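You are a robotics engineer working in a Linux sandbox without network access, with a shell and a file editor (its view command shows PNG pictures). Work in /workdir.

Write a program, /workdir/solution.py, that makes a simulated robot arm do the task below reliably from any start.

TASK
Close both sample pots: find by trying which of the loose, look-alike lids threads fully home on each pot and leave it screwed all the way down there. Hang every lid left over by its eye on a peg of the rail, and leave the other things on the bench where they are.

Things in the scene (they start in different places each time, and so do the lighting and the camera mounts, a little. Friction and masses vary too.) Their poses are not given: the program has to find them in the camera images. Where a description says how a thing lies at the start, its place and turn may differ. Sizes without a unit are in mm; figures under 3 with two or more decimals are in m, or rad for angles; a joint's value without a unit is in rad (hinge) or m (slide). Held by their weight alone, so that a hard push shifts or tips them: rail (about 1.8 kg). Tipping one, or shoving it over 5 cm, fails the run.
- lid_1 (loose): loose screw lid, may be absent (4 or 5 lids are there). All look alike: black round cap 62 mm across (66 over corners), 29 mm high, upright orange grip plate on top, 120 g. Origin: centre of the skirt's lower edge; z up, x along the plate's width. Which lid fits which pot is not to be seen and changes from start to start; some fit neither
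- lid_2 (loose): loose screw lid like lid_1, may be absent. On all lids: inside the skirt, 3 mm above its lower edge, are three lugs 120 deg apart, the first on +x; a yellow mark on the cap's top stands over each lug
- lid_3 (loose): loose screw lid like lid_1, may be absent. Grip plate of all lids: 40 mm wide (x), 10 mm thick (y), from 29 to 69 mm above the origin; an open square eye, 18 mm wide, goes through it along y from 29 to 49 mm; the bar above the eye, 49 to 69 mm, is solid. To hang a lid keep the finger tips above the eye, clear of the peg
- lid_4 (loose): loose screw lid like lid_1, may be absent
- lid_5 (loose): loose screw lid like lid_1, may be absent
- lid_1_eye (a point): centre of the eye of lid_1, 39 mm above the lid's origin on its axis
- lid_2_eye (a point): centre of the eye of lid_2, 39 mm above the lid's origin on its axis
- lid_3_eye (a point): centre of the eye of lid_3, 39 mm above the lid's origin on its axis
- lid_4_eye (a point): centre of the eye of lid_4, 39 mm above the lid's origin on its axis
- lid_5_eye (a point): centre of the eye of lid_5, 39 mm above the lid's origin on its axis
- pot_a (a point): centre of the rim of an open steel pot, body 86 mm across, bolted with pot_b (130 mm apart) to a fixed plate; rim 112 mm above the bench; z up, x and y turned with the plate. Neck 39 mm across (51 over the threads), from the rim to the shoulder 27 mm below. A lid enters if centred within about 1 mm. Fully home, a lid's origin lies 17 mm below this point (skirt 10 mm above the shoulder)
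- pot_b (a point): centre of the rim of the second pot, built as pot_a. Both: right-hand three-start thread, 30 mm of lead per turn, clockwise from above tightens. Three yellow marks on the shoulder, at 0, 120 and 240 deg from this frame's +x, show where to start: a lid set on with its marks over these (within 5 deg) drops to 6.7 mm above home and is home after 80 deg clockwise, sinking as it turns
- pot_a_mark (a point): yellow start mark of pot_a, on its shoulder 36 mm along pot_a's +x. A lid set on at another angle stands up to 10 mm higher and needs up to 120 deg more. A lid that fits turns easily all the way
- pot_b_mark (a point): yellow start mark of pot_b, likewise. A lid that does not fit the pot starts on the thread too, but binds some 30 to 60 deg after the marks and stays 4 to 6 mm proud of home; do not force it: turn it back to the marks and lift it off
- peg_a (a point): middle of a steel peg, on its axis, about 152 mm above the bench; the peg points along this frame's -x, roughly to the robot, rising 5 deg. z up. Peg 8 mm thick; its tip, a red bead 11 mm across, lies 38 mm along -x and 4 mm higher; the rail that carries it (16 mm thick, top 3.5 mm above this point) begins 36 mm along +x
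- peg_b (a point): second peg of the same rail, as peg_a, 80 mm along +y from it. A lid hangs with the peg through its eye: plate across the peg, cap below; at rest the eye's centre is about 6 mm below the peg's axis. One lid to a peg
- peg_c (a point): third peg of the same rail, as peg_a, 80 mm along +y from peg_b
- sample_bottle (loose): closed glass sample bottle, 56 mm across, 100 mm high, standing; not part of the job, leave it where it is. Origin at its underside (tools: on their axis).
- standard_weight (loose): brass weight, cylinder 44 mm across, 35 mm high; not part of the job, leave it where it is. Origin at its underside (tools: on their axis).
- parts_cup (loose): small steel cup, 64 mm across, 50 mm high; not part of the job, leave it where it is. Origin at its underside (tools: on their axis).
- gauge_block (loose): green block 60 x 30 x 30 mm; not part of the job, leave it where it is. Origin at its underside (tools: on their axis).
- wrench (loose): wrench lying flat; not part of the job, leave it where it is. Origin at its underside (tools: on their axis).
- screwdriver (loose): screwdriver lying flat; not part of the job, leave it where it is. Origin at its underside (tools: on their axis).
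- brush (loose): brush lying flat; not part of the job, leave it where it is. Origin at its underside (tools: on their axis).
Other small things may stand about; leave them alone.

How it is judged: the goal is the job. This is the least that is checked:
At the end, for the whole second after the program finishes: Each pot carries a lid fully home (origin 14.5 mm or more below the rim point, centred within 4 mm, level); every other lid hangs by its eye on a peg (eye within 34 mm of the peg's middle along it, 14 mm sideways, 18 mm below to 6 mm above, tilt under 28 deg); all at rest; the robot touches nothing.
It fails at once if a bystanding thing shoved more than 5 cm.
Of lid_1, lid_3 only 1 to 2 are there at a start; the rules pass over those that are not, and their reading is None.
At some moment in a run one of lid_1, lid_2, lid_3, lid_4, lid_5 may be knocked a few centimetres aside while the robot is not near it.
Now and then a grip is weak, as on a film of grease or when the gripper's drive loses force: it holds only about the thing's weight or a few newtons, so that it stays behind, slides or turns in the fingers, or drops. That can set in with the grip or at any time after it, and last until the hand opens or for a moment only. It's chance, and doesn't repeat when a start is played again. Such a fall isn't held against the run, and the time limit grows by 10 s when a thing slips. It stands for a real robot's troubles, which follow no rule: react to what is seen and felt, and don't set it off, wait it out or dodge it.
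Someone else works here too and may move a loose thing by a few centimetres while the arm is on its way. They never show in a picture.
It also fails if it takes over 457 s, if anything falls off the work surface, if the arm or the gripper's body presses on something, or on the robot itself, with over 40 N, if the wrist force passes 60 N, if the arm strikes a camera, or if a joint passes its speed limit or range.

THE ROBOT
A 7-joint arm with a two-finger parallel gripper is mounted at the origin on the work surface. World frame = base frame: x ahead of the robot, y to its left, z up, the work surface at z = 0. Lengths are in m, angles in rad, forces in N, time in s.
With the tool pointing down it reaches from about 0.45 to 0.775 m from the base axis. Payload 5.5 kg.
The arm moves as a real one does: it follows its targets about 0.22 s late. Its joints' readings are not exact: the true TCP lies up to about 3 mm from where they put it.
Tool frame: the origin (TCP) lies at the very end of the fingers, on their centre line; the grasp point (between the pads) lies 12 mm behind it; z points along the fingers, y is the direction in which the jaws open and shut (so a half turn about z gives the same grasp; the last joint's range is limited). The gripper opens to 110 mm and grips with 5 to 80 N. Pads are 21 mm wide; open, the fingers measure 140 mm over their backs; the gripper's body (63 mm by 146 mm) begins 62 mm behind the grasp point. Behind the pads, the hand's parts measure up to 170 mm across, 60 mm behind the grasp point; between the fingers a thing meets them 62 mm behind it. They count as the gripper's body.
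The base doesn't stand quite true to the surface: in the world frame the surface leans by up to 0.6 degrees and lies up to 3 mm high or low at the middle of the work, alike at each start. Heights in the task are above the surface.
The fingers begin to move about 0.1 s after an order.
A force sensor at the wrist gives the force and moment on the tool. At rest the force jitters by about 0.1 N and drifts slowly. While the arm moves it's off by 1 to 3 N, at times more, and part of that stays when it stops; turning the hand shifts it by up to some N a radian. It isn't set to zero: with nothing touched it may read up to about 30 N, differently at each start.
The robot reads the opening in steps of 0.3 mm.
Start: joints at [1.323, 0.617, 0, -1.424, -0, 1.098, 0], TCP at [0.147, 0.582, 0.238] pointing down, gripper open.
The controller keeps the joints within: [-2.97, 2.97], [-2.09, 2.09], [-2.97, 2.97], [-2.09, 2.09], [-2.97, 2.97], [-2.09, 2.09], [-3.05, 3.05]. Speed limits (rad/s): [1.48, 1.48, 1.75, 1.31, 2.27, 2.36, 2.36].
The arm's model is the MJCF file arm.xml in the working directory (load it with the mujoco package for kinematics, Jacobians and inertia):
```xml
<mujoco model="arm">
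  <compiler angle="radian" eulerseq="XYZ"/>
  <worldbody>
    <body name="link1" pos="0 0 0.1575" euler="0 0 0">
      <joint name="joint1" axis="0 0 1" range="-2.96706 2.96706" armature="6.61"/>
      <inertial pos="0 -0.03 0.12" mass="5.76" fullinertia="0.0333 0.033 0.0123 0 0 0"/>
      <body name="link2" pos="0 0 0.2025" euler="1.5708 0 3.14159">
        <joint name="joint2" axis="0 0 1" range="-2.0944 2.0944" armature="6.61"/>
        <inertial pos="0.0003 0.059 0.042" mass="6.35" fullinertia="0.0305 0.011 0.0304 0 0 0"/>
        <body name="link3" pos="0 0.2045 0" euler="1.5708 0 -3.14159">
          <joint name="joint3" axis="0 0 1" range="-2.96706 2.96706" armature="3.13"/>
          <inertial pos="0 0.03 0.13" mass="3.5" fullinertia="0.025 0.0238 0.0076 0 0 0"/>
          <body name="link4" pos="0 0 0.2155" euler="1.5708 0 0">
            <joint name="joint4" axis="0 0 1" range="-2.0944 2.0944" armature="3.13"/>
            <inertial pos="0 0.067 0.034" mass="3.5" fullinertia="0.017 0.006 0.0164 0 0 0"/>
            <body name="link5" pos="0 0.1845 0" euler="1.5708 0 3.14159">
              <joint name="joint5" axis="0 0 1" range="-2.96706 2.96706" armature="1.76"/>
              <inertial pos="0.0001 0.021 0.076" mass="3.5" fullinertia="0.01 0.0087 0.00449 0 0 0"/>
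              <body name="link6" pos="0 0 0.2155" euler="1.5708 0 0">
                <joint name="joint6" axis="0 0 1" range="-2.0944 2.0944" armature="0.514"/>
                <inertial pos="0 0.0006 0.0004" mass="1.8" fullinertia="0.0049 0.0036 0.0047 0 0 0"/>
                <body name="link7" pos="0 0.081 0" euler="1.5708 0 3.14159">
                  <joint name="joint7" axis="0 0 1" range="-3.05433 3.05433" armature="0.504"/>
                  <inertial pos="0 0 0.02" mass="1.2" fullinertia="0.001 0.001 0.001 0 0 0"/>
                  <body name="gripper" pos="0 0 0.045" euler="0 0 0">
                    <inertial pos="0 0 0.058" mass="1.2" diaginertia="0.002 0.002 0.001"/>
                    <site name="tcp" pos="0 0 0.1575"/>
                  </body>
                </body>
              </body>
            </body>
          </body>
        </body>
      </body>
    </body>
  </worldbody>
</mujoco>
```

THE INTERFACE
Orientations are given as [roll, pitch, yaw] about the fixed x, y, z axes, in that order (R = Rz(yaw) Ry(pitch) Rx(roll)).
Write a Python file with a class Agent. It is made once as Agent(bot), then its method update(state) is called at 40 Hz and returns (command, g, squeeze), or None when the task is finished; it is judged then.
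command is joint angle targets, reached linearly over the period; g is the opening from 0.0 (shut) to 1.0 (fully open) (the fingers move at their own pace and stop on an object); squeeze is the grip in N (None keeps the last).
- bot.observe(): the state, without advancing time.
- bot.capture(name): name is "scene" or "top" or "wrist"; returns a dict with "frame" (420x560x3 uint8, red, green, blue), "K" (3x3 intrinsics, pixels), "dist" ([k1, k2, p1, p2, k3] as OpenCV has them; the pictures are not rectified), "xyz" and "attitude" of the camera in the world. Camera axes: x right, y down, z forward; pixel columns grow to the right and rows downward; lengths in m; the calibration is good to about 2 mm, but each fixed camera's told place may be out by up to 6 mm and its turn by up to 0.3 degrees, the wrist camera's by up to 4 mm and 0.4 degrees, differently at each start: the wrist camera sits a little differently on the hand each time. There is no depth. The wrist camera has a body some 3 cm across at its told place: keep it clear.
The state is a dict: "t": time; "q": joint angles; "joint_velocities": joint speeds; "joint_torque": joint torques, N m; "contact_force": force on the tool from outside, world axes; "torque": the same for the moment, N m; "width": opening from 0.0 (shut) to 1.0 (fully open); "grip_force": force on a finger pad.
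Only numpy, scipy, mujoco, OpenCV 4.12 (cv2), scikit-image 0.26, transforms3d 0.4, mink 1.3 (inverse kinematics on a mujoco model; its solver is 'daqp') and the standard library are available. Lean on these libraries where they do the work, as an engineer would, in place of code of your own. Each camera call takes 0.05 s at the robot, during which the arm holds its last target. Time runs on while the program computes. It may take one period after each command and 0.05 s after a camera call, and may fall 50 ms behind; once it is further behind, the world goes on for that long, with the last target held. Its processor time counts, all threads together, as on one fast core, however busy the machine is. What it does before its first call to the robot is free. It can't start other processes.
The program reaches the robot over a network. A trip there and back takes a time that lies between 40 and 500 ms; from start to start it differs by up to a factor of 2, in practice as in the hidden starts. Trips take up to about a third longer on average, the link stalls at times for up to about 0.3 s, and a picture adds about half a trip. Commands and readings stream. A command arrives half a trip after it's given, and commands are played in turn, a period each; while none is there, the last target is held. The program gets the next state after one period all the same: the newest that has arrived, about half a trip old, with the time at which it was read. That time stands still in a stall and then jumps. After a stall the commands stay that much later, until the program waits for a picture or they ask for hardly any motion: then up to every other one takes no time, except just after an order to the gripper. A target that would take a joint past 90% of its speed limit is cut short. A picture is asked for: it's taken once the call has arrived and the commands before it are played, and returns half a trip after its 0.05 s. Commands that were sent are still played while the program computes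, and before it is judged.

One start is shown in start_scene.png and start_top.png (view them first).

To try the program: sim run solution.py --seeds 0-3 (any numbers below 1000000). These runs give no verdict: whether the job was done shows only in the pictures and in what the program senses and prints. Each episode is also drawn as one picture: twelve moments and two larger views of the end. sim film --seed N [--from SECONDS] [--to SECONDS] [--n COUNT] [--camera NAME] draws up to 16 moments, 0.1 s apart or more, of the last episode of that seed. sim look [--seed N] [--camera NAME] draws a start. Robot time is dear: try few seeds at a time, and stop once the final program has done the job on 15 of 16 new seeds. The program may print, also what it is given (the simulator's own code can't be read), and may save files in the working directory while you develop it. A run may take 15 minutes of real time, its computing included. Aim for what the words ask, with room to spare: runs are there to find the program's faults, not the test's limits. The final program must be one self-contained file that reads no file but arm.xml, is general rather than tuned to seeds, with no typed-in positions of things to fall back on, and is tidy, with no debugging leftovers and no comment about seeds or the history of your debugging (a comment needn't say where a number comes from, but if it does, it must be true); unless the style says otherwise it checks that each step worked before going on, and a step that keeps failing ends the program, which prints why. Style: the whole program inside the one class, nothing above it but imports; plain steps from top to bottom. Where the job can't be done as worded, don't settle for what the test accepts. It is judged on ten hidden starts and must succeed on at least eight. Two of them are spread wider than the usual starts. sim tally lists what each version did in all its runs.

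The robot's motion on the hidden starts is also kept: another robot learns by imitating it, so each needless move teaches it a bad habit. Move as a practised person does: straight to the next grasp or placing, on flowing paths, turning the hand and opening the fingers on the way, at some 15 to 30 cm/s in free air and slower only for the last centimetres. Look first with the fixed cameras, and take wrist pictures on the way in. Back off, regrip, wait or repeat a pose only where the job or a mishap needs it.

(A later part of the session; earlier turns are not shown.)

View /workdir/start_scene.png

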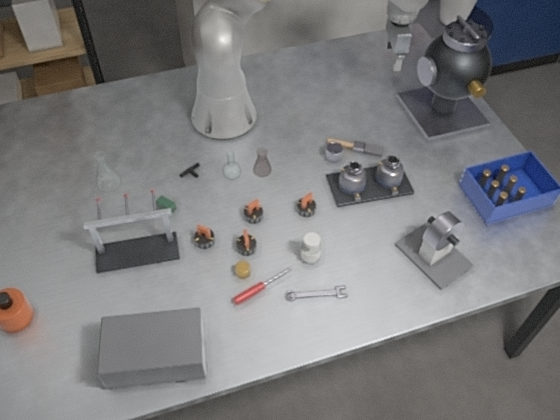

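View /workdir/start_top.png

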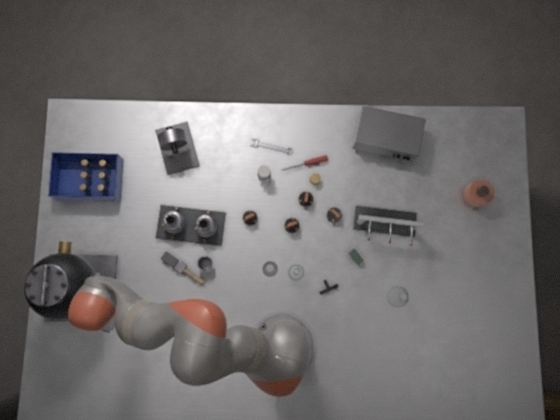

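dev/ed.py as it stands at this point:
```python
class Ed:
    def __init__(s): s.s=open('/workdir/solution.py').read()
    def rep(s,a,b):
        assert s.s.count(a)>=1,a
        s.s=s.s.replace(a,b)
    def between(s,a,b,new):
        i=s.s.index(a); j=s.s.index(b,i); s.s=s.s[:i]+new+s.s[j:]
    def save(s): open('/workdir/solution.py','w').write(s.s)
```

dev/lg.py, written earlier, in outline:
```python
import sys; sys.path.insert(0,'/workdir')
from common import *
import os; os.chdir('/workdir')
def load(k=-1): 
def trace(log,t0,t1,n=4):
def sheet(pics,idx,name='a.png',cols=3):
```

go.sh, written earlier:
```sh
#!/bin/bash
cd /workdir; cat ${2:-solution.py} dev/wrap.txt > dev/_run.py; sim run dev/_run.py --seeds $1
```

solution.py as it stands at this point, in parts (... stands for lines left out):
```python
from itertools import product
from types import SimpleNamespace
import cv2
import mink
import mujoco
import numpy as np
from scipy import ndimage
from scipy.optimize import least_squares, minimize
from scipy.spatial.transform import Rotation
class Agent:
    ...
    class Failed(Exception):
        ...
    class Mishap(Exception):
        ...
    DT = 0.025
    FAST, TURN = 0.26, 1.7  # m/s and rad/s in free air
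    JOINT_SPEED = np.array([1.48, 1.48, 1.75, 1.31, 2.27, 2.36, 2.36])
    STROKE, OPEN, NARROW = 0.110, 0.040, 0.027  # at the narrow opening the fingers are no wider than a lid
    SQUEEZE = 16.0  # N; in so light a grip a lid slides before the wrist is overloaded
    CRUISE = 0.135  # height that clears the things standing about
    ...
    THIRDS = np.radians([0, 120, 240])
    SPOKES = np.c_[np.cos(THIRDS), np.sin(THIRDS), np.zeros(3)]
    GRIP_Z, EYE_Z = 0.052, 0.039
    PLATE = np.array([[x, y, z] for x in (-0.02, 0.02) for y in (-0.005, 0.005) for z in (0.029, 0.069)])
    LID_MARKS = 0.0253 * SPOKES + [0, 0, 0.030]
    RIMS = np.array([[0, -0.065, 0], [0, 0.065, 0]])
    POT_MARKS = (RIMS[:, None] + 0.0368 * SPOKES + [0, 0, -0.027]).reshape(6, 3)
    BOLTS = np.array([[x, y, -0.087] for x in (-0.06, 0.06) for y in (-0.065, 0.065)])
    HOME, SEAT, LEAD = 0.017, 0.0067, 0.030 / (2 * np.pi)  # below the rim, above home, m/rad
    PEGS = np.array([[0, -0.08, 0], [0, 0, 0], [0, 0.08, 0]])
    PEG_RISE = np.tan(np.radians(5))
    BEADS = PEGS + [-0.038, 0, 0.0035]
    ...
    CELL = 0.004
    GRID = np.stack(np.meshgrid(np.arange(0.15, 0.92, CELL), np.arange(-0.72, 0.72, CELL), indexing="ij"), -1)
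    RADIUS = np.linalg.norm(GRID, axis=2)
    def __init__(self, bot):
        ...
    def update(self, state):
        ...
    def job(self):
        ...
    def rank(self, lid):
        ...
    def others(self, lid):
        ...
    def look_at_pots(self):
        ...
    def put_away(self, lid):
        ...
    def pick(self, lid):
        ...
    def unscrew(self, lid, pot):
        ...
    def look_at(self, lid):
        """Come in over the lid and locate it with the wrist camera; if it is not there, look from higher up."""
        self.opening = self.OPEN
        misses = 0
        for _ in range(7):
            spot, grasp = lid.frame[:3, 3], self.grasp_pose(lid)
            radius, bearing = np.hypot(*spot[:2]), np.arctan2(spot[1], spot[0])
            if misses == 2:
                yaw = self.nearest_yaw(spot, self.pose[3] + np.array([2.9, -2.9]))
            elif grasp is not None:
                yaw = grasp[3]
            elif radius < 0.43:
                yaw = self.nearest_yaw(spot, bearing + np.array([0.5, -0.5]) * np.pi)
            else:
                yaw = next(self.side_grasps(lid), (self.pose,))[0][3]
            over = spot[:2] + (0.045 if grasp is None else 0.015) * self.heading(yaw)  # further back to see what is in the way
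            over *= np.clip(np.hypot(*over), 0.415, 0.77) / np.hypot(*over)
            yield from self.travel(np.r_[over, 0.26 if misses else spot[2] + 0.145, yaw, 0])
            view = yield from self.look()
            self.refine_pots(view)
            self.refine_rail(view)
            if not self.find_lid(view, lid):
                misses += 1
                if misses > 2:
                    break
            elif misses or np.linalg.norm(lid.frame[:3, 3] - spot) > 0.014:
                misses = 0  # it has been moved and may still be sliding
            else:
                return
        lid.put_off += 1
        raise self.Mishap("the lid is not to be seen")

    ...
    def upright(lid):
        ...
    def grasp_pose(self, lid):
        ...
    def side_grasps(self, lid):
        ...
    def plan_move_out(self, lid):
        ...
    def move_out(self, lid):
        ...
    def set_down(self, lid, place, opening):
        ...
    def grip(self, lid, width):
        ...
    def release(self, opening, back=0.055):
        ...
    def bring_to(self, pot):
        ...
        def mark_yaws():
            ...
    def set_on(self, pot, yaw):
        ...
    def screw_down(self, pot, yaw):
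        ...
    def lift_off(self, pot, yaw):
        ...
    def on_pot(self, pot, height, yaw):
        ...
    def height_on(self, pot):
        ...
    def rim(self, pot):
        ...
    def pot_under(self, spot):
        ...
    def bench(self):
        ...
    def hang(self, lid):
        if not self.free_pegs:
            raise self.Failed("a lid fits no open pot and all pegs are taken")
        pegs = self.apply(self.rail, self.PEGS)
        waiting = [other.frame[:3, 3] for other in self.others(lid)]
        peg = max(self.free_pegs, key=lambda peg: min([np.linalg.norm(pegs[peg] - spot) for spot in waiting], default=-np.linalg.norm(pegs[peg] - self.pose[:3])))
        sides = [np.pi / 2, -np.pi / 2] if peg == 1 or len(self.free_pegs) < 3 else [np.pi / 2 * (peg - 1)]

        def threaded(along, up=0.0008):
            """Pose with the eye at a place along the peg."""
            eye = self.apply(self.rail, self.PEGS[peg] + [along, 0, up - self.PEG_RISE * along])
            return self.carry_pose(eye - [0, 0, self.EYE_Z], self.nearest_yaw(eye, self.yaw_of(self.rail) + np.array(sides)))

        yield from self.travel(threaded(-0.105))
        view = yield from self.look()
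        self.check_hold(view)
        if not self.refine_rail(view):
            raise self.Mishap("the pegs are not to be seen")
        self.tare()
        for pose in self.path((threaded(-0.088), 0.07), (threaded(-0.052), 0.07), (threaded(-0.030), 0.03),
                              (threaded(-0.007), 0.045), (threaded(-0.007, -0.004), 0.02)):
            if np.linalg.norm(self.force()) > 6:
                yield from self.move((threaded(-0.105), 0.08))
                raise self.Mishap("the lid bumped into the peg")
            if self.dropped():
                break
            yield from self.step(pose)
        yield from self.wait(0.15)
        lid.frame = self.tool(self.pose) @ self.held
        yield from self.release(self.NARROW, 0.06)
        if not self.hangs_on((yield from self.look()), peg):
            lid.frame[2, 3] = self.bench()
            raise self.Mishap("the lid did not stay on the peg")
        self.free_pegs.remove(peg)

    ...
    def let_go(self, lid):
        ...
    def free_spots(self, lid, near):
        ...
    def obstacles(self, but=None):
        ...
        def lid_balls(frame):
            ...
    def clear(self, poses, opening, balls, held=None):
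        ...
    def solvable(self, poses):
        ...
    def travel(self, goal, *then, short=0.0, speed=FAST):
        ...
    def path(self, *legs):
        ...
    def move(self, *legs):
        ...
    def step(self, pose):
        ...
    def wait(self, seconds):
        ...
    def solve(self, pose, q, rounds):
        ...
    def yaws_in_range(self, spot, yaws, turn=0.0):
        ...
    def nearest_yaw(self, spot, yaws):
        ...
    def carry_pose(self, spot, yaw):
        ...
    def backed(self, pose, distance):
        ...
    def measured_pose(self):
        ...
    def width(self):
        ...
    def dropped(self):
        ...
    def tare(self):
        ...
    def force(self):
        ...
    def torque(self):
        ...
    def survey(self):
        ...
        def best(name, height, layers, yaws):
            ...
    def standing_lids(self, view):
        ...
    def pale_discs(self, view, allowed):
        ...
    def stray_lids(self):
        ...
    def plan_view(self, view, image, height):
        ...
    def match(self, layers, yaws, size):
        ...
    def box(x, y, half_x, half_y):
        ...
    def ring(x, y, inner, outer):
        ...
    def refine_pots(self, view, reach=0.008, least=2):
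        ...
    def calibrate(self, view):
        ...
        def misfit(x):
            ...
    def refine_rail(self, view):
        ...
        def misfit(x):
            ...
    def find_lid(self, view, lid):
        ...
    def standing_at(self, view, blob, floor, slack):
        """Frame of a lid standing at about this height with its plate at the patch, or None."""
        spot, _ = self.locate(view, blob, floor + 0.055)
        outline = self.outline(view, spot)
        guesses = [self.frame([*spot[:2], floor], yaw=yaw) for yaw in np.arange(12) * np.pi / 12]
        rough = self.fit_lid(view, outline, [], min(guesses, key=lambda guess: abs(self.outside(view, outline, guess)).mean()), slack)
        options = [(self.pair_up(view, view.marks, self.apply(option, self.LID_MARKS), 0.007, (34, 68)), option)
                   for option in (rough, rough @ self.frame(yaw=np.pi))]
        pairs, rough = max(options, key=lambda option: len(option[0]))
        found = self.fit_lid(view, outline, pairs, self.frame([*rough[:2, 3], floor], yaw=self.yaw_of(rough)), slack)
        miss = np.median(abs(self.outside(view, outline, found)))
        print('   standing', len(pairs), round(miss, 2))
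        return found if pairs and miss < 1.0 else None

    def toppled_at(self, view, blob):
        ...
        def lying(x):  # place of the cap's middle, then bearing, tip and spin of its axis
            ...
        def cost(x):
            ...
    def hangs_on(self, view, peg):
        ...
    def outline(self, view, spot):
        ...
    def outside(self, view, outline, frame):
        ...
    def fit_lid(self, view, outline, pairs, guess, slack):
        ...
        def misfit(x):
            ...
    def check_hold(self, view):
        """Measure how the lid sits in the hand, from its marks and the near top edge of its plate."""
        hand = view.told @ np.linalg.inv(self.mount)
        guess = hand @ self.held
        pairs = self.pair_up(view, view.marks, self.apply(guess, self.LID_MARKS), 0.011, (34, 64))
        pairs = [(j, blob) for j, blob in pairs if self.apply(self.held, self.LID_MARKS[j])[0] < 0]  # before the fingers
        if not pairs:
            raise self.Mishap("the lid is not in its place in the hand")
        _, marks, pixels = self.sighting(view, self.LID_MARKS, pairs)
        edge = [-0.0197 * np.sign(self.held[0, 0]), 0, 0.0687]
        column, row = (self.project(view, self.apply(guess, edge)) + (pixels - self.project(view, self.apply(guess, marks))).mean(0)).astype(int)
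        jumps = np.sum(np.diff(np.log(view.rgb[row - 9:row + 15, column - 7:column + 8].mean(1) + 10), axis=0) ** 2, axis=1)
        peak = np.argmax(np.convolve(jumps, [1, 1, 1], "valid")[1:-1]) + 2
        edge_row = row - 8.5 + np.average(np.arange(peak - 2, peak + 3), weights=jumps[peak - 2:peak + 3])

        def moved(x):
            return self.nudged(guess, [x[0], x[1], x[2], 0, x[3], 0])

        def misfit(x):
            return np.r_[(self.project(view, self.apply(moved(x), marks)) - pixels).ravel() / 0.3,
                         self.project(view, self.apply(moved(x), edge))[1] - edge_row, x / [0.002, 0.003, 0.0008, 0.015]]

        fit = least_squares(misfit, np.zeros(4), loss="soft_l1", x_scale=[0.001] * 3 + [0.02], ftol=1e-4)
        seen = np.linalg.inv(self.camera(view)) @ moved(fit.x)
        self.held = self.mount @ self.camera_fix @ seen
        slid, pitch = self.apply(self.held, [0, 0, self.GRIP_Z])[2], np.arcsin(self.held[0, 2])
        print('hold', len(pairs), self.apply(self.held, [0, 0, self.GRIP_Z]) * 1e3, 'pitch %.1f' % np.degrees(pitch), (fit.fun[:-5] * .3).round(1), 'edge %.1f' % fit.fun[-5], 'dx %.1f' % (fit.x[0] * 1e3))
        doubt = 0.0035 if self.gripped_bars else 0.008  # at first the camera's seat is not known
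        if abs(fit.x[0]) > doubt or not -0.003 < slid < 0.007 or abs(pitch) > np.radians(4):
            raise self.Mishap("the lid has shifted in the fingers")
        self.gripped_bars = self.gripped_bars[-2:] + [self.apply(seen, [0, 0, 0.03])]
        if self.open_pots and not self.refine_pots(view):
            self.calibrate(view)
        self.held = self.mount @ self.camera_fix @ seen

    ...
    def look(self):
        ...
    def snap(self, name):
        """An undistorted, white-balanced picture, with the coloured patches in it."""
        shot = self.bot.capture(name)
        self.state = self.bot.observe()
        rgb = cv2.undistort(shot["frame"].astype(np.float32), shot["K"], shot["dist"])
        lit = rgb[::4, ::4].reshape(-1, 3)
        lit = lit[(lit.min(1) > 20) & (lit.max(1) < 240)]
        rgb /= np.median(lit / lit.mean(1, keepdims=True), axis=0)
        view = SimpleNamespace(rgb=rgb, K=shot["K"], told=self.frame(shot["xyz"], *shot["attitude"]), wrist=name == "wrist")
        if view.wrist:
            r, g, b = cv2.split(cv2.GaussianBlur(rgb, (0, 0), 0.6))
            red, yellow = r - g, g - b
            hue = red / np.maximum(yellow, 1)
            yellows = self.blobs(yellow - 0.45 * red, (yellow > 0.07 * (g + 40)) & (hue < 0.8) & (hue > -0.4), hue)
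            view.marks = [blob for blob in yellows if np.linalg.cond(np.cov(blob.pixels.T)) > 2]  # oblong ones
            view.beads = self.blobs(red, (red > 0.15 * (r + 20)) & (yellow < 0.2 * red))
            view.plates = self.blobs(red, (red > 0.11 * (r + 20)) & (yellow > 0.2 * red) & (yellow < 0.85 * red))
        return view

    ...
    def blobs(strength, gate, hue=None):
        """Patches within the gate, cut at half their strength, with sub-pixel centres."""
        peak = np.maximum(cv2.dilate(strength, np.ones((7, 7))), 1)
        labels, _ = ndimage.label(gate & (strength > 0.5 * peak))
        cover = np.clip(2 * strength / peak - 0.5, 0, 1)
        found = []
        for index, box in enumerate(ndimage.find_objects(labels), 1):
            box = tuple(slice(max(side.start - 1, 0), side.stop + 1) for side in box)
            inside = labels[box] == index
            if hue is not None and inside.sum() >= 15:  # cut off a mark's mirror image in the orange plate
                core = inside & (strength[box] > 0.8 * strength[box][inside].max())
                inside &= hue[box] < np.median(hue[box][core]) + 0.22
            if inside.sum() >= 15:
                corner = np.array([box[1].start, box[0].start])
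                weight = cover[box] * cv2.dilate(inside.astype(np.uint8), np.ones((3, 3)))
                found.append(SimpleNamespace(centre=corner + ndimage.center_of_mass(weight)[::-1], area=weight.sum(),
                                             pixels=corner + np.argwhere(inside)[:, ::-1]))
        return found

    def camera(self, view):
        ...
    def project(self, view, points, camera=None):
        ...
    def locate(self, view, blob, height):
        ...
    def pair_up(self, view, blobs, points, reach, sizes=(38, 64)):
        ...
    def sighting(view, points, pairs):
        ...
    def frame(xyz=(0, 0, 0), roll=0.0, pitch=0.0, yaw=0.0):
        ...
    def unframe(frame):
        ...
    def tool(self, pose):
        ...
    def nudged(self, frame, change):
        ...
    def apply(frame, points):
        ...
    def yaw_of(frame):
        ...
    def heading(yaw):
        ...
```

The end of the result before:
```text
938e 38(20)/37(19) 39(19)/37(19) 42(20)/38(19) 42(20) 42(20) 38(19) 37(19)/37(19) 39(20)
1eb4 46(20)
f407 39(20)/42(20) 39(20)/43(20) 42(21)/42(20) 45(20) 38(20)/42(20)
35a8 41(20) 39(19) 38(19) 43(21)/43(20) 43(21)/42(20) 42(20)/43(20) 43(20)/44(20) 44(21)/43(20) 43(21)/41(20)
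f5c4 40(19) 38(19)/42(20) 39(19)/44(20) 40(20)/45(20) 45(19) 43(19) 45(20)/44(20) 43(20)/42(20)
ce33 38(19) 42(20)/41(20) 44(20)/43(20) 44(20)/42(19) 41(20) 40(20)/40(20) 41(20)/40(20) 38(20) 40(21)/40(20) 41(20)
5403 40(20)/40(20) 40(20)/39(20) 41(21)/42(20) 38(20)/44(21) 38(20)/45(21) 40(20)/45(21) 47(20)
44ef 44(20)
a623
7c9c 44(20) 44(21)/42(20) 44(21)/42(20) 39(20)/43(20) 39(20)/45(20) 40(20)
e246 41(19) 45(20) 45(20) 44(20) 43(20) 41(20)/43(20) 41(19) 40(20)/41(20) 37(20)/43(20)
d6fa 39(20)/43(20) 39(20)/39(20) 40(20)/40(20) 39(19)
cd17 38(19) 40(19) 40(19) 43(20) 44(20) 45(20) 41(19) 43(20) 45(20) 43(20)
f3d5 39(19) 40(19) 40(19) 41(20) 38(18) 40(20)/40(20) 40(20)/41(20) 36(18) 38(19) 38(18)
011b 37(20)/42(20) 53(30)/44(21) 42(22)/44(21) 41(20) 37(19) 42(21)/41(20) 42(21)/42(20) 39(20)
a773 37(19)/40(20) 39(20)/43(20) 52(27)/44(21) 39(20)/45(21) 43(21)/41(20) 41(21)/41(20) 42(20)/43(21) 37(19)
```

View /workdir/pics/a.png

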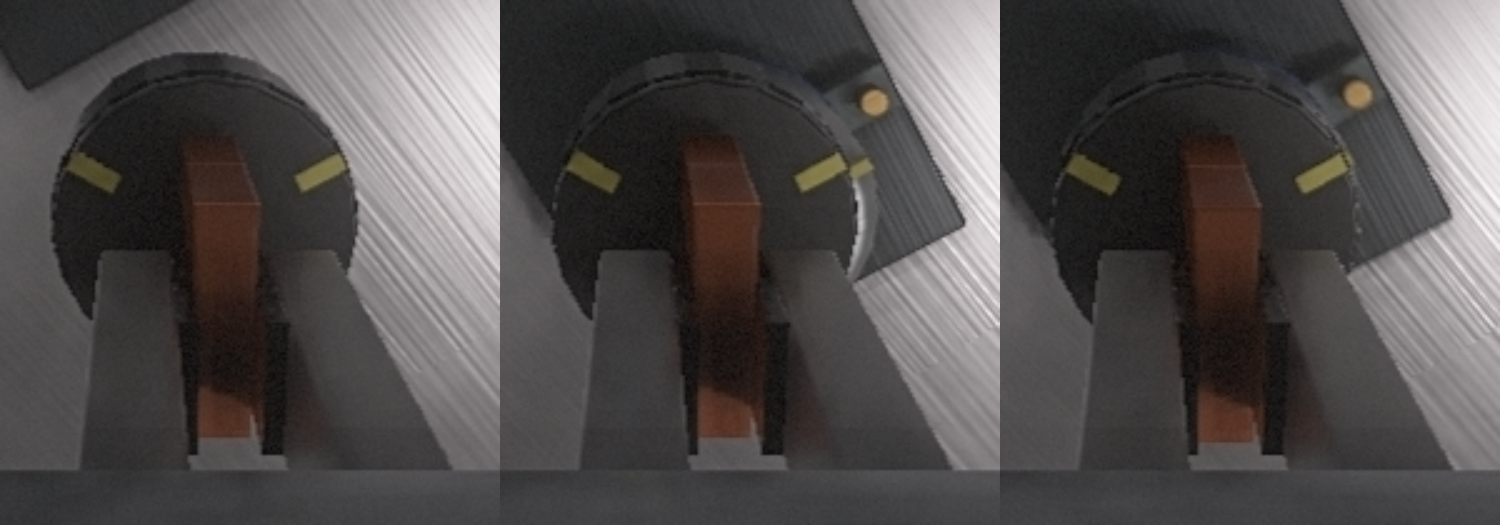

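```bash
cd /workdir/dev && cat > e6.py <<'E'
from ed import Ed
e=Ed()
e.rep("            self.refine_pots(view)\n            self.refine_rail","            self.refine_rail")
e.rep("0.011, (34, 64))","0.011, (30, 64))")
e.rep("0.007, (34, 68))","0.007, (30, 68))")
e.rep("""place in the hand")
""","""place in the hand")
        shortest = min(blob.length for _, blob in pairs)
        pairs = [(j, blob) for j, blob in pairs if blob.length < 1.08 * shortest]  # not run together with a pot's mark
""")
e.between("                found.append(SimpleNamespace(centre","        return found\n\n    def camera","""                pixels = corner + np.argwhere(inside)[:, ::-1]
                breadth, length = np.sqrt(12 * np.linalg.eigvalsh(np.cov(pixels.T)) + 1e-6)
                found.append(SimpleNamespace(centre=corner + ndimage.center_of_mass(weight)[::-1], area=weight.sum(),
                                             pixels=pixels, length=length, breadth=breadth))
""")
e.rep("if np.linalg.cond(np.cov(blob.pixels.T)) > 2]  # oblong ones","if blob.length > 1.41 * blob.breadth]")
e.save()
E
python e6.py; sed -i 's/s._drops < 7/s._drops < 4/; s/integers(25, 110)/integers(20, 130)/' drop.txt; cd ..;  dev/go.sh 19-22 dev/drop.txt | grep -v -E '^    (pots|rail|bottomed|tight|seat)'
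```

```text
seed 19: ran (54.88 s, 0.85 s of it while the program computed)
  peaks (forces smoothed over 0.04 s; joint_speed as a share of its limit): {'wrist_N': 3.88, 'joint_speed': 0.73}; upsets: ['lid_5 knocked at 13.6 s']
  printed:
    /workdir/data/run_1799222977.88_7ac0.pks
       standing 3 0.25
    lid [ 565.884   129.51     -1.2071    0.613     0.0377 -195.6248] [2.0877 2.056  0.6517]
    DROP 9.275 [ 0.5563  0.1385  0.1872  3.2031 -0.    ]
    10 s: the lid slipped out of the fingers
       standing 2 0.39
    lid [ 546.5787   81.468    -1.3782    0.0947    0.3986 -121.2376] [ -1.7382 -67.7161   0.4806]
       standing 3 0.39
    lid [ 546.7305   82.3025   -1.6294    0.4951    0.0999 -114.3294] [ 0.1518  0.8345 -0.2512]
    hold 1 [-1.4791  1.3242 -0.0774] pitch 0.7 [0. 0.] edge -0.5 dx -0.1
    DROP 18.55 [0.441  0.2576 0.1885 5.066  0.0117]
    19 s: the lid slipped out of the fingers
    26 s: the lid is not to be seen
    33 s: the lid is not to be seen
    40 s: the lid is not to be seen
    47 s: the lid is not to be seen
    53 s: the lid is not to be seen
    Stopped: one lid keeps going wrong: the lid is not to be seen
seed 20: stopped at 55.58 s: the force at the wrist passed 60 N (55.58 s, 3.23 s of it while the program computed)
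  peaks (forces smoothed over 0.04 s; joint_speed as a share of its limit): {'wrist_N': 60.71, 'joint_speed': 0.76}; upsets: ['lid_1 was moved 26 mm at 5.4 s']
  printed:
    /workdir/data/run_1799222977.86_4b77.pks
       standing 2 0.64
    lid [ 460.0251  120.1805   -0.4899    0.0569   -0.2044 2379.168 ] [2.2372 3.3284 0.0625]
    hold 2 [-1.8205 -0.7916 -1.1042] pitch 0.5 [-0.2  0.2  0.2 -0.2] edge -0.2 dx -0.2
    DROP 11.4917 [0.5173 0.255  0.1847 4.2569 0.0084]
    12 s: the lid slipped out of the fingers
       standing 0 1.0
       standing 0 2.98
       standing 0 0.89
       toppled [0.5047 0.3187 5.7959 2.5552 0.6717] 2343.637331340354 [-1717, -1597, -2010, -1707]
    lid [ 497.3816  322.636    67.2961 2749.5479  447.9629 1892.2014] [-20.5533  66.3443 -34.1421]
       standing 1 4.67
       standing 0 5.42
       standing 0 1.11
       toppled [ 0.5434  0.3112  4.5119  2.2858 -0.1345] 3286.34782845638 [-2246, -2285, -2287, -3478]
    lid [  545.6866   322.2857    60.1485 -2988.336    845.4294  1573.9052] [48.305  -0.3504 -7.1476]
       standing 0 1.52
       standing 0 1.26
       toppled [0.5484 0.3122 3.6538 2.7509 2.0308] 2030.6288368327143 [-867, -2273, -2236, -2174]
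       standing 0 16.74
       standing 2 3.1
       toppled [0.514  0.2558 5.7705 1.765  1.071 ] 5360.790820164259 [-5675, -5961, -5687, -5667]
    lid [ 501.1265  263.0605   37.4045 1791.203   489.5229 1163.1015] [-44.56   -59.2251 -22.744 ]
       standing 0 0.9
       standing 0 4.15
       standing 0 1.18
       toppled [ 0.5334  0.3045  4.5672  1.2984 -0.181 ] 2314.9767179580863 [-2412, -2983, -2895, -2903]
    lid [  535.4483   318.7464    30.702   -572.4925  1244.9685 -2313.4018] [34.3218 55.6859 -6.7025]
       standing 1 4.33
       standing 0 5.04
       standing 0 0.9
       toppled [0.5451 0.3137 3.6781 2.8865 2.5411] 1691.6101813195826 [-967, -964, -2304, -2223]
       standing 2 1.78
       standing 2 4.56
       toppled [0.5259 0.2583 5.9841 0.8829 1.696 ] 5917.179847826033 [-7836, -7966, -7917, -7894]
       standing 1 4.47
       standing 0 0.76
       standing 0 1.54
       toppled [0.5462 0.3126 4.5976 3.0752 0.1929] 1784.8999999211094 [-363, -2357, -365, 150]
       standing 1 2.59
       standing 0 2.07
       standing 0 2.07
       toppled [0.547  0.3146 3.585  2.7953 0.7022] 3322.4610613169007 [-2778, -2769, -2774, -2824]
    lid [ 551.5891  316.8055   70.6205 2912.5897  262.1417 -289.1082] [16.1408 -1.9409 39.9184]
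       standing 0 1.86
       standing 0 2.23
       toppled [0.5493 0.3151 3.2731 2.6751 0.8337] 2119.356984869816 [-2089, -2083, -2133, -2166]
       standing 0 14.52
       standing 2 2.68
       toppled [0.5103 0.2603 5.7966 1.8455 1.1013] 4949.484587403095 [-5066, -5037, -4907, -4935]
    lid [ 497.521   267.0358   39.0202 1876.839   450.5512 1220.9027] [-54.0681 -49.7697 -31.6002]
    24 s: the lid is not to be seen
       standing 3 0.43
    lid [547.0518  63.0932   0.9052   0.7634   0.6012 -78.2008] [-22.7362  18.2411   1.4576]
       standing 3 0.53
    lid [547.0396  63.3321   0.6835   0.9619   0.3501 -75.1241] [-0.0122  0.2388 -0.2217]
    DROP 31.825 [ 0.542   0.089   0.1876  3.6332 -0.0001]
    33 s: the lid slipped out of the fingers
       standing 3 1.12
       standing 1 1.75
       toppled [0.5155 0.0039 2.7231 2.1317 1.7987] -417.4817234319152 [538, 634, 799, 1243]
       standing 0 4.29
       standing 0 2.57
       toppled [0.5394 0.2906 2.3712 1.5466 0.5801] 2721.0748945276973 [-3126, -3192, -2696, -2639]
    lid [  550.115    280.1533    32.3759  1526.586    990.2494 -2378.1883] [  8.5759 178.3217  32.9377]
       standing 1 13.05
       standing 0 1.35
       toppled [ 0.5497  0.3072  4.624   1.1516 -0.5866] 5653.230874078667 [-4712, -3847, -3867, -3971]
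    lid [  550.8882   320.8262    29.5218  -893.0429   864.4531 -2680.5357] [ 0.7732 40.6729 -2.8541]
       standing 0 2.12
       standing 0 1.76
       toppled [ 0.5509  0.3034  3.9916  2.0871 -0.0357] 722.6539193141715 [417, -942, 37, -962]
    46 s: the lid is not to be seen
       standing 2 0.89
    lid [  463.2607    -2.4059    -0.376      1.2523    -0.3567 -2441.3601] [1.4727 0.742  0.1764]
    hold 2 [-2.404  -0.0274 -0.7962] pitch 0.4 [-0.2  0.2  0.2 -0.2] edge -0.1 dx -0.8
seed 21: stopped at 38.37 s: the arm or the gripper's body pressed on something with over 40 N (arm wrist2 on parts_cup_c9) (38.37 s, 1.27 s of it while the program computed)
  peaks (forces smoothed over 0.04 s; joint_speed as a share of its limit): {'wrist_N': 10.15, 'joint_speed': 0.74}
  printed:
    /workdir/data/run_1799222977.89_a73f.pks
       standing 2 0.26
    lid [ 398.1269  171.8525   -0.7701   -1.0643    0.0877 1359.3996] [-5.1797  1.2955  0.4575]
    hold 2 [-1.2439 -0.703  -0.7167] pitch 0.0 [-0.1  0.   0.1 -0.1] edge 0.1 dx 0.3
    DROP 10.6083 [0.4215 0.2502 0.1889 4.0406 0.0005]
    11 s: the lid slipped out of the fingers
       standing 0 3.71
       standing 0 0.93
       toppled [0.6102 0.0839 5.4761 1.6408 0.1869] 4072.2868649949787 [-2010, -2008, -2010, -2010]
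    lid [ 599.8013   94.6784   32.9754 1931.8196 1371.3378 1118.1891] [ 168.5686 -185.4377   34.3754]
    20 s: the lid is not to be seen
       standing 2 0.26
    lid [ 513.148    61.7271   -0.7016   -1.2261    0.2341 1732.8953] [-2.1586 -0.8299  0.5261]
    hold 2 [-1.5153 -0.0853 -1.1421] pitch 0.2 [-0.2 -0.2  0.2  0.2] edge -0.0 dx 0.0
    DROP 26.0667 [0.4646 0.2287 0.1894 4.032  0.0004]
    27 s: the lid slipped out of the fingers
       standing 0 1.53
       standing 0 3.8
       toppled [0.4655 0.1347 3.6967 2.0648 1.3749] 2285.088983566512 [-1531, -1535, -1349, -1503]
    lid [ 476.7586  141.6432   40.3445 2072.9076  172.2064 -921.8341] [  17.2682 -110.0236   42.2495]
       standing 0 3.32
       standing 0 4.6
       toppled [0.4652 0.133  3.812  2.0995 1.7033] 3360.236005465543 [-3975, -3905, -3988, -3136]
    lid [ 475.3823  141.0675   40.9675 2103.3314 -114.297  -967.4638] [-1.3763 -0.5758  0.623 ]
    DROP 34.675 [0.4652 0.133  0.1013 3.812  0.    ]
seed 22: ran (121.17 s, 1.07 s of it while the program computed)
  peaks (forces smoothed over 0.04 s; joint_speed as a share of its limit): {'wrist_N': 29.87, 'joint_speed': 0.73}
  printed:
    /workdir/data/run_1799222977.91_eadc.pks
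       standing 3 0.46
    lid [ 398.4797  152.711    -2.3634   -1.1827    0.3476 1253.7459] [4.8113 2.2573 0.2971]
    hold 1 [-2.1293 -1.0051 -0.0495] pitch 0.5 [-0.  0.] edge -0.3 dx 0.6
    DROP 12.5333 [0.5072 0.2462 0.1739 3.277  0.0075]
    13 s: the lid slipped out of the fingers
       standing 3 0.22
    lid [ 509.9324  249.3617   99.6227  -65.7774  -28.6775 -238.0015] [-0.9364  2.6843  0.5269]
    hold 1 [-1.0211  0.7679 -0.1418] pitch 4.0 [0.  0.1] edge -1.0 dx -0.8
    20 s: the lid has shifted in the fingers
       standing 3 0.3
    lid [540.6673 120.4708  -1.8108  -0.2556   0.3011 113.5801] [-1.0011  2.0171  1.0933]
    DROP 29.5417 [ 0.5341  0.1438  0.1875  4.5706 -0.0002]
    31 s: the lid is not in its place in the hand
       standing 1 1.53
       standing 1 1.21
       toppled [ 0.5451  0.0793 -0.2533  1.6655  0.6902] 46.06122604665505 [322, -53, 379, -55]
       standing 0 1.14
       standing 0 1.6
       toppled [0.7495 0.0124 6.0013 2.2337 1.796 ] 1.237105508936052 [745, 905, 0, -1]
       standing 2 0.38
    lid [ 573.3057   73.2917   -2.8776    0.0464    0.1935 1268.0286] [ 43.2012 -85.7543   0.0265]
       standing 3 0.35
    lid [ 572.5511   74.1517   -1.8147   -0.212     0.4989 1270.3993] [-0.7545  0.8601  1.063 ]
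    hold 1 [-1.9653 -0.4267  0.0065] pitch 0.1 [-0.  0.] edge -0.1 dx 0.4
    hold 1 [-2.7106 -0.2234 -0.0622] pitch 0.3 [-0.  0.] edge -0.1 dx 0.1
    hold 1 [-2.7617 -0.1494  0.3374] pitch 1.0 [-0.  0.] edge -0.5 dx -0.2
    hung [ -1.2818   4.2269  -0.1337  81.6708  24.1346 -10.7513] 0.22623076696275746
       standing 2 0.31
    lid [  506.8321    39.8236    -2.3184     0.9284    -0.2445 -2259.8272] [5.1637 5.3699 0.3421]
    hold 2 [-2.0748  0.1396 -0.935 ] pitch -0.2 [-0.2 -0.3  0.2  0.2] edge 0.3 dx -0.6
    DROP 76.5083 [ 0.5101  0.2087  0.1888  4.3107 -0.0025]
    77 s: the lid slipped out of the fingers
    85 s: the lid is not to be seen
    92 s: the lid is not to be seen
    99 s: the lid is not to be seen
    106 s: the lid is not to be seen
    113 s: the lid is not to be seen
    120 s: the lid is not to be seen
    Stopped: one lid keeps going wrong: the lid is not to be seen
seed 19 drawn, picture: /workdir/pics/film_59_19.png
seed 20 drawn, picture: /workdir/pics/film_59_20.png
seed 21 drawn, picture: /workdir/pics/film_59_21.png
seed 22 drawn, picture: /workdir/pics/film_59_22.png
4 run
```

```bash
cd /workdir/dev && python -c "
from lg import *
for k in ('7ac0','4b77','a73f','eadc'):
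    l,p=load(k); print(k,[(i,round(x[4])) for i,x in enumerate(p)])
ims=[]
for k,idx in (('7ac0',[8,9,10]),('4b77',[5,6,7]),('a73f',[5,6,7]),('eadc',[-3,-2,-1])):
    l,p=load(k); ims.append(np.hstack([p[i][1]['frame'] for i in idx]))
save('a.png',np.vstack(ims))
l,p=load('a73f'); raw(l,32,39,8)
"; cd ..; sim film --seed 19 --from 18.5 --to 24 --n 12 --camera top;  sim film --seed 22 --from 76.5 --to 82 --n 12 --camera top
```

View /workdir/pics/a.png

View /workdir/pics/film_59_21.png

```text
7ac0 [(0, 0), (1, 1), (2, 4), (3, 6), (4, 12), (5, 13), (6, 18), (7, 22), (8, 23), (9, 26), (10, 29), (11, 30), (12, 33), (13, 36), (14, 37), (15, 40), (16, 43), (17, 44), (18, 47), (19, 49), (20, 51), (21, 53)]
4b77 [(0, 0), (1, 1), (2, 4), (3, 6), (4, 11), (5, 15), (6, 17), (7, 18), (8, 20), (9, 21), (10, 23), (11, 24), (12, 28), (13, 29), (14, 34), (15, 36), (16, 37), (17, 40), (18, 42), (19, 43), (20, 46), (21, 48), (22, 52)]
a73f [(0, 0), (1, 1), (2, 4), (3, 5), (4, 10), (5, 12), (6, 14), (7, 16), (8, 17), (9, 20), (10, 21), (11, 26), (12, 28), (13, 29), (14, 31)]
eadc [(0, 0), (1, 1), (2, 5), (3, 7), (4, 12), (5, 15), (6, 20), (7, 26), (8, 31), (9, 32), (10, 34), (11, 36), (12, 40), (13, 51), (14, 65), (15, 69), (16, 72), (17, 76), (18, 80), (19, 82), (20, 85), (21, 87), (22, 89), (23, 92), (24, 95), (25, 96), (26, 99), (27, 102), (28, 103), (29, 106), (30, 109), (31, 110), (32, 113), (33, 116), (34, 117), (35, 120)]
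32.02 [465. 133.  94.] [3.81 0.  ] [464. 132. 157.] [0. 0. 0.] w 85.9 g 86 0 pick/move_out/move/step
32.21 [465. 133.  78.] [3.81 0.  ] [465. 133. 129.] [-0.   0.5 -0.9] w 85.9 g 86 0 pick/move_out/move/step
32.43 [465. 133.  62.] [3.81 0.  ] [465. 133. 101.] [-0.4 -0.  -1. ] w 85.9 g 86 0 pick/move_out/move/step
32.63 [465. 133.  46.] [3.81 0.  ] [465. 133.  84.] [ 0.4  0.1 -0.8] w 85.9 g 86 0 pick/move_out/move/step
32.83 [465. 133.  30.] [3.81 0.  ] [465. 133.  68.] [-0.  -0.6 -0.3] w 85.9 g 86 0 pick/move_out/move/step
33.02 [465. 133.  25.] [3.81 0.  ] [465. 133.  53.] [ 0.3 -0.7  0. ] w 85.9 g 86 0 pick/move_out/move/step
33.22 [465. 133.  25.] [3.81 0.  ] [465. 133.  37.] [-0.2 -0.1 -1. ] w 85.9 g 86 0 pick/move_out/grip/wait
33.42 [465. 133.  25.] [3.81 0.  ] [465. 133.  28.] [-0.4  0.1 -1. ] w 85.9 g 0 0 pick/move_out/grip
33.62 [465. 133.  25.] [3.81 0.  ] [465. 133.  26.] [-0.2 -0.1 -0.4] w 85.9 g 0 0 pick/move_out/grip
33.80 [465. 133.  26.] [3.81 0.  ] [465. 133.  25.] [-0.7 -0.2  0. ] w 65.6 g 0 16 pick/move_out/move/step
34.02 [465. 133.  36.] [3.81 0.  ] [465. 133.  25.] [-0.7 -0.   0.5] w 65.6 g 0 16 pick/move_out/move/step
34.23 [465. 133.  55.] [3.81 0.  ] [465. 133.  26.] [-0.4 -0.2 -2.3] w 65.6 g 0 16 pick/move_out/move/step
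34.42 [465. 133.  75.] [3.81 0.  ] [465. 133.  32.] [-0.5 -0.3 -3.5] w 65.6 g 0 16 pick/move_out/move/step
34.63 [465. 133.  96.] [3.81 0.  ] [465. 133.  49.] [-0.2 -0.1 -2.5] w 65.6 g 0 16 pick/move_out/move/step
34.83 [465. 133. 124.] [3.81 0.  ] [465. 133.  68.] [ 0.1 -0.4 -2.2] w 65.6 g 0 16 pick/move_out/move/step
35.02 [465. 133. 159.] [3.81 0.  ] [465. 133.  88.] [-0.2  0.5 -1.6] w 65.6 g 0 16 pick/move_out/move/step
35.23 [466. 133. 186.] [3.85 0.03] [465. 133. 112.] [-0.1  0.3 -2.7] w 65.6 g 0 16 pick/move_out/move/step
35.42 [471. 132. 187.] [4.02 0.16] [466. 133. 144.] [-0.5 -0.  -2.5] w 65.6 g 0 16 pick/move_out/move/step
35.62 [475. 131. 183.] [4.2 0.3] [466. 133. 175.] [-0.8 -0.6 -0.5] w 65.6 g 0 16 pick/move_out/move/step
35.83 [480. 130. 180.] [4.38 0.44] [469. 133. 185.] [ 0.  -0.7 -1.7] w 65.6 g 0 16 pick/move_out/move/step
36.03 [485. 129. 177.] [4.56 0.58] [473. 132. 184.] [-0.9 -0.7 -2.9] w 65.6 g 0 16 pick/move_out/move/step
36.23 [489. 129. 173.] [4.74 0.72] [478. 130. 181.] [ 0.1 -0.3 -1.9] w 65.6 g 0 16 pick/move_out/move/step
36.42 [494. 128. 170.] [4.92 0.86] [482. 129. 177.] [-0.6 -0.1 -1.6] w 65.6 g 0 16 pick/move_out/move/step
36.62 [499. 127. 167.] [5.1 1. ] [487. 128. 174.] [ 0.   0.4 -1.6] w 65.6 g 0 16 pick/move_out/move/step
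36.83 [504. 126. 164.] [5.28 1.14] [492. 127. 171.] [-0.8  0.6 -1.9] w 65.6 g 0 16 pick/move_out/move/step
37.02 [508. 125. 160.] [5.46 1.28] [496. 125. 168.] [ 0.1  0.5 -2.3] w 65.6 g 0 16 pick/move_out/move/step
37.23 [513. 124. 157.] [5.64 1.42] [502. 124. 165.] [-1.   0.5 -1.7] w 65.6 g 0 16 pick/move_out/move/step
37.40 [517. 123. 150.] [5.79 1.53] [506. 123. 162.] [-0.3 -0.1 -1.7] w 65.6 g 0 16 pick/move_out/move/step
37.63 [517. 123. 128.] [5.81 1.55] [512. 121. 159.] [-0.6  0.  -2.3] w 65.6 g 0 16 pick/move_out/move/step
37.83 [517. 123. 104.] [5.81 1.55] [516. 121. 154.] [-0.8 -1.  -2. ] w 65.6 g 0 16 pick/move_out/move/step
38.03 [517. 123.  80.] [5.81 1.55] [517. 123. 136.] [-0.9 -0.3 -1.6] w 65.6 g 0 16 pick/move_out/move/step
38.23 [517. 123.  57.] [5.81 1.55] [518. 123. 113.] [-0.  -0.7 -2.4] w 65.6 g 0 16 pick/move_out/move/step
picture: /workdir/pics/part_4_19.png
picture: /workdir/pics/part_5_22.png
```

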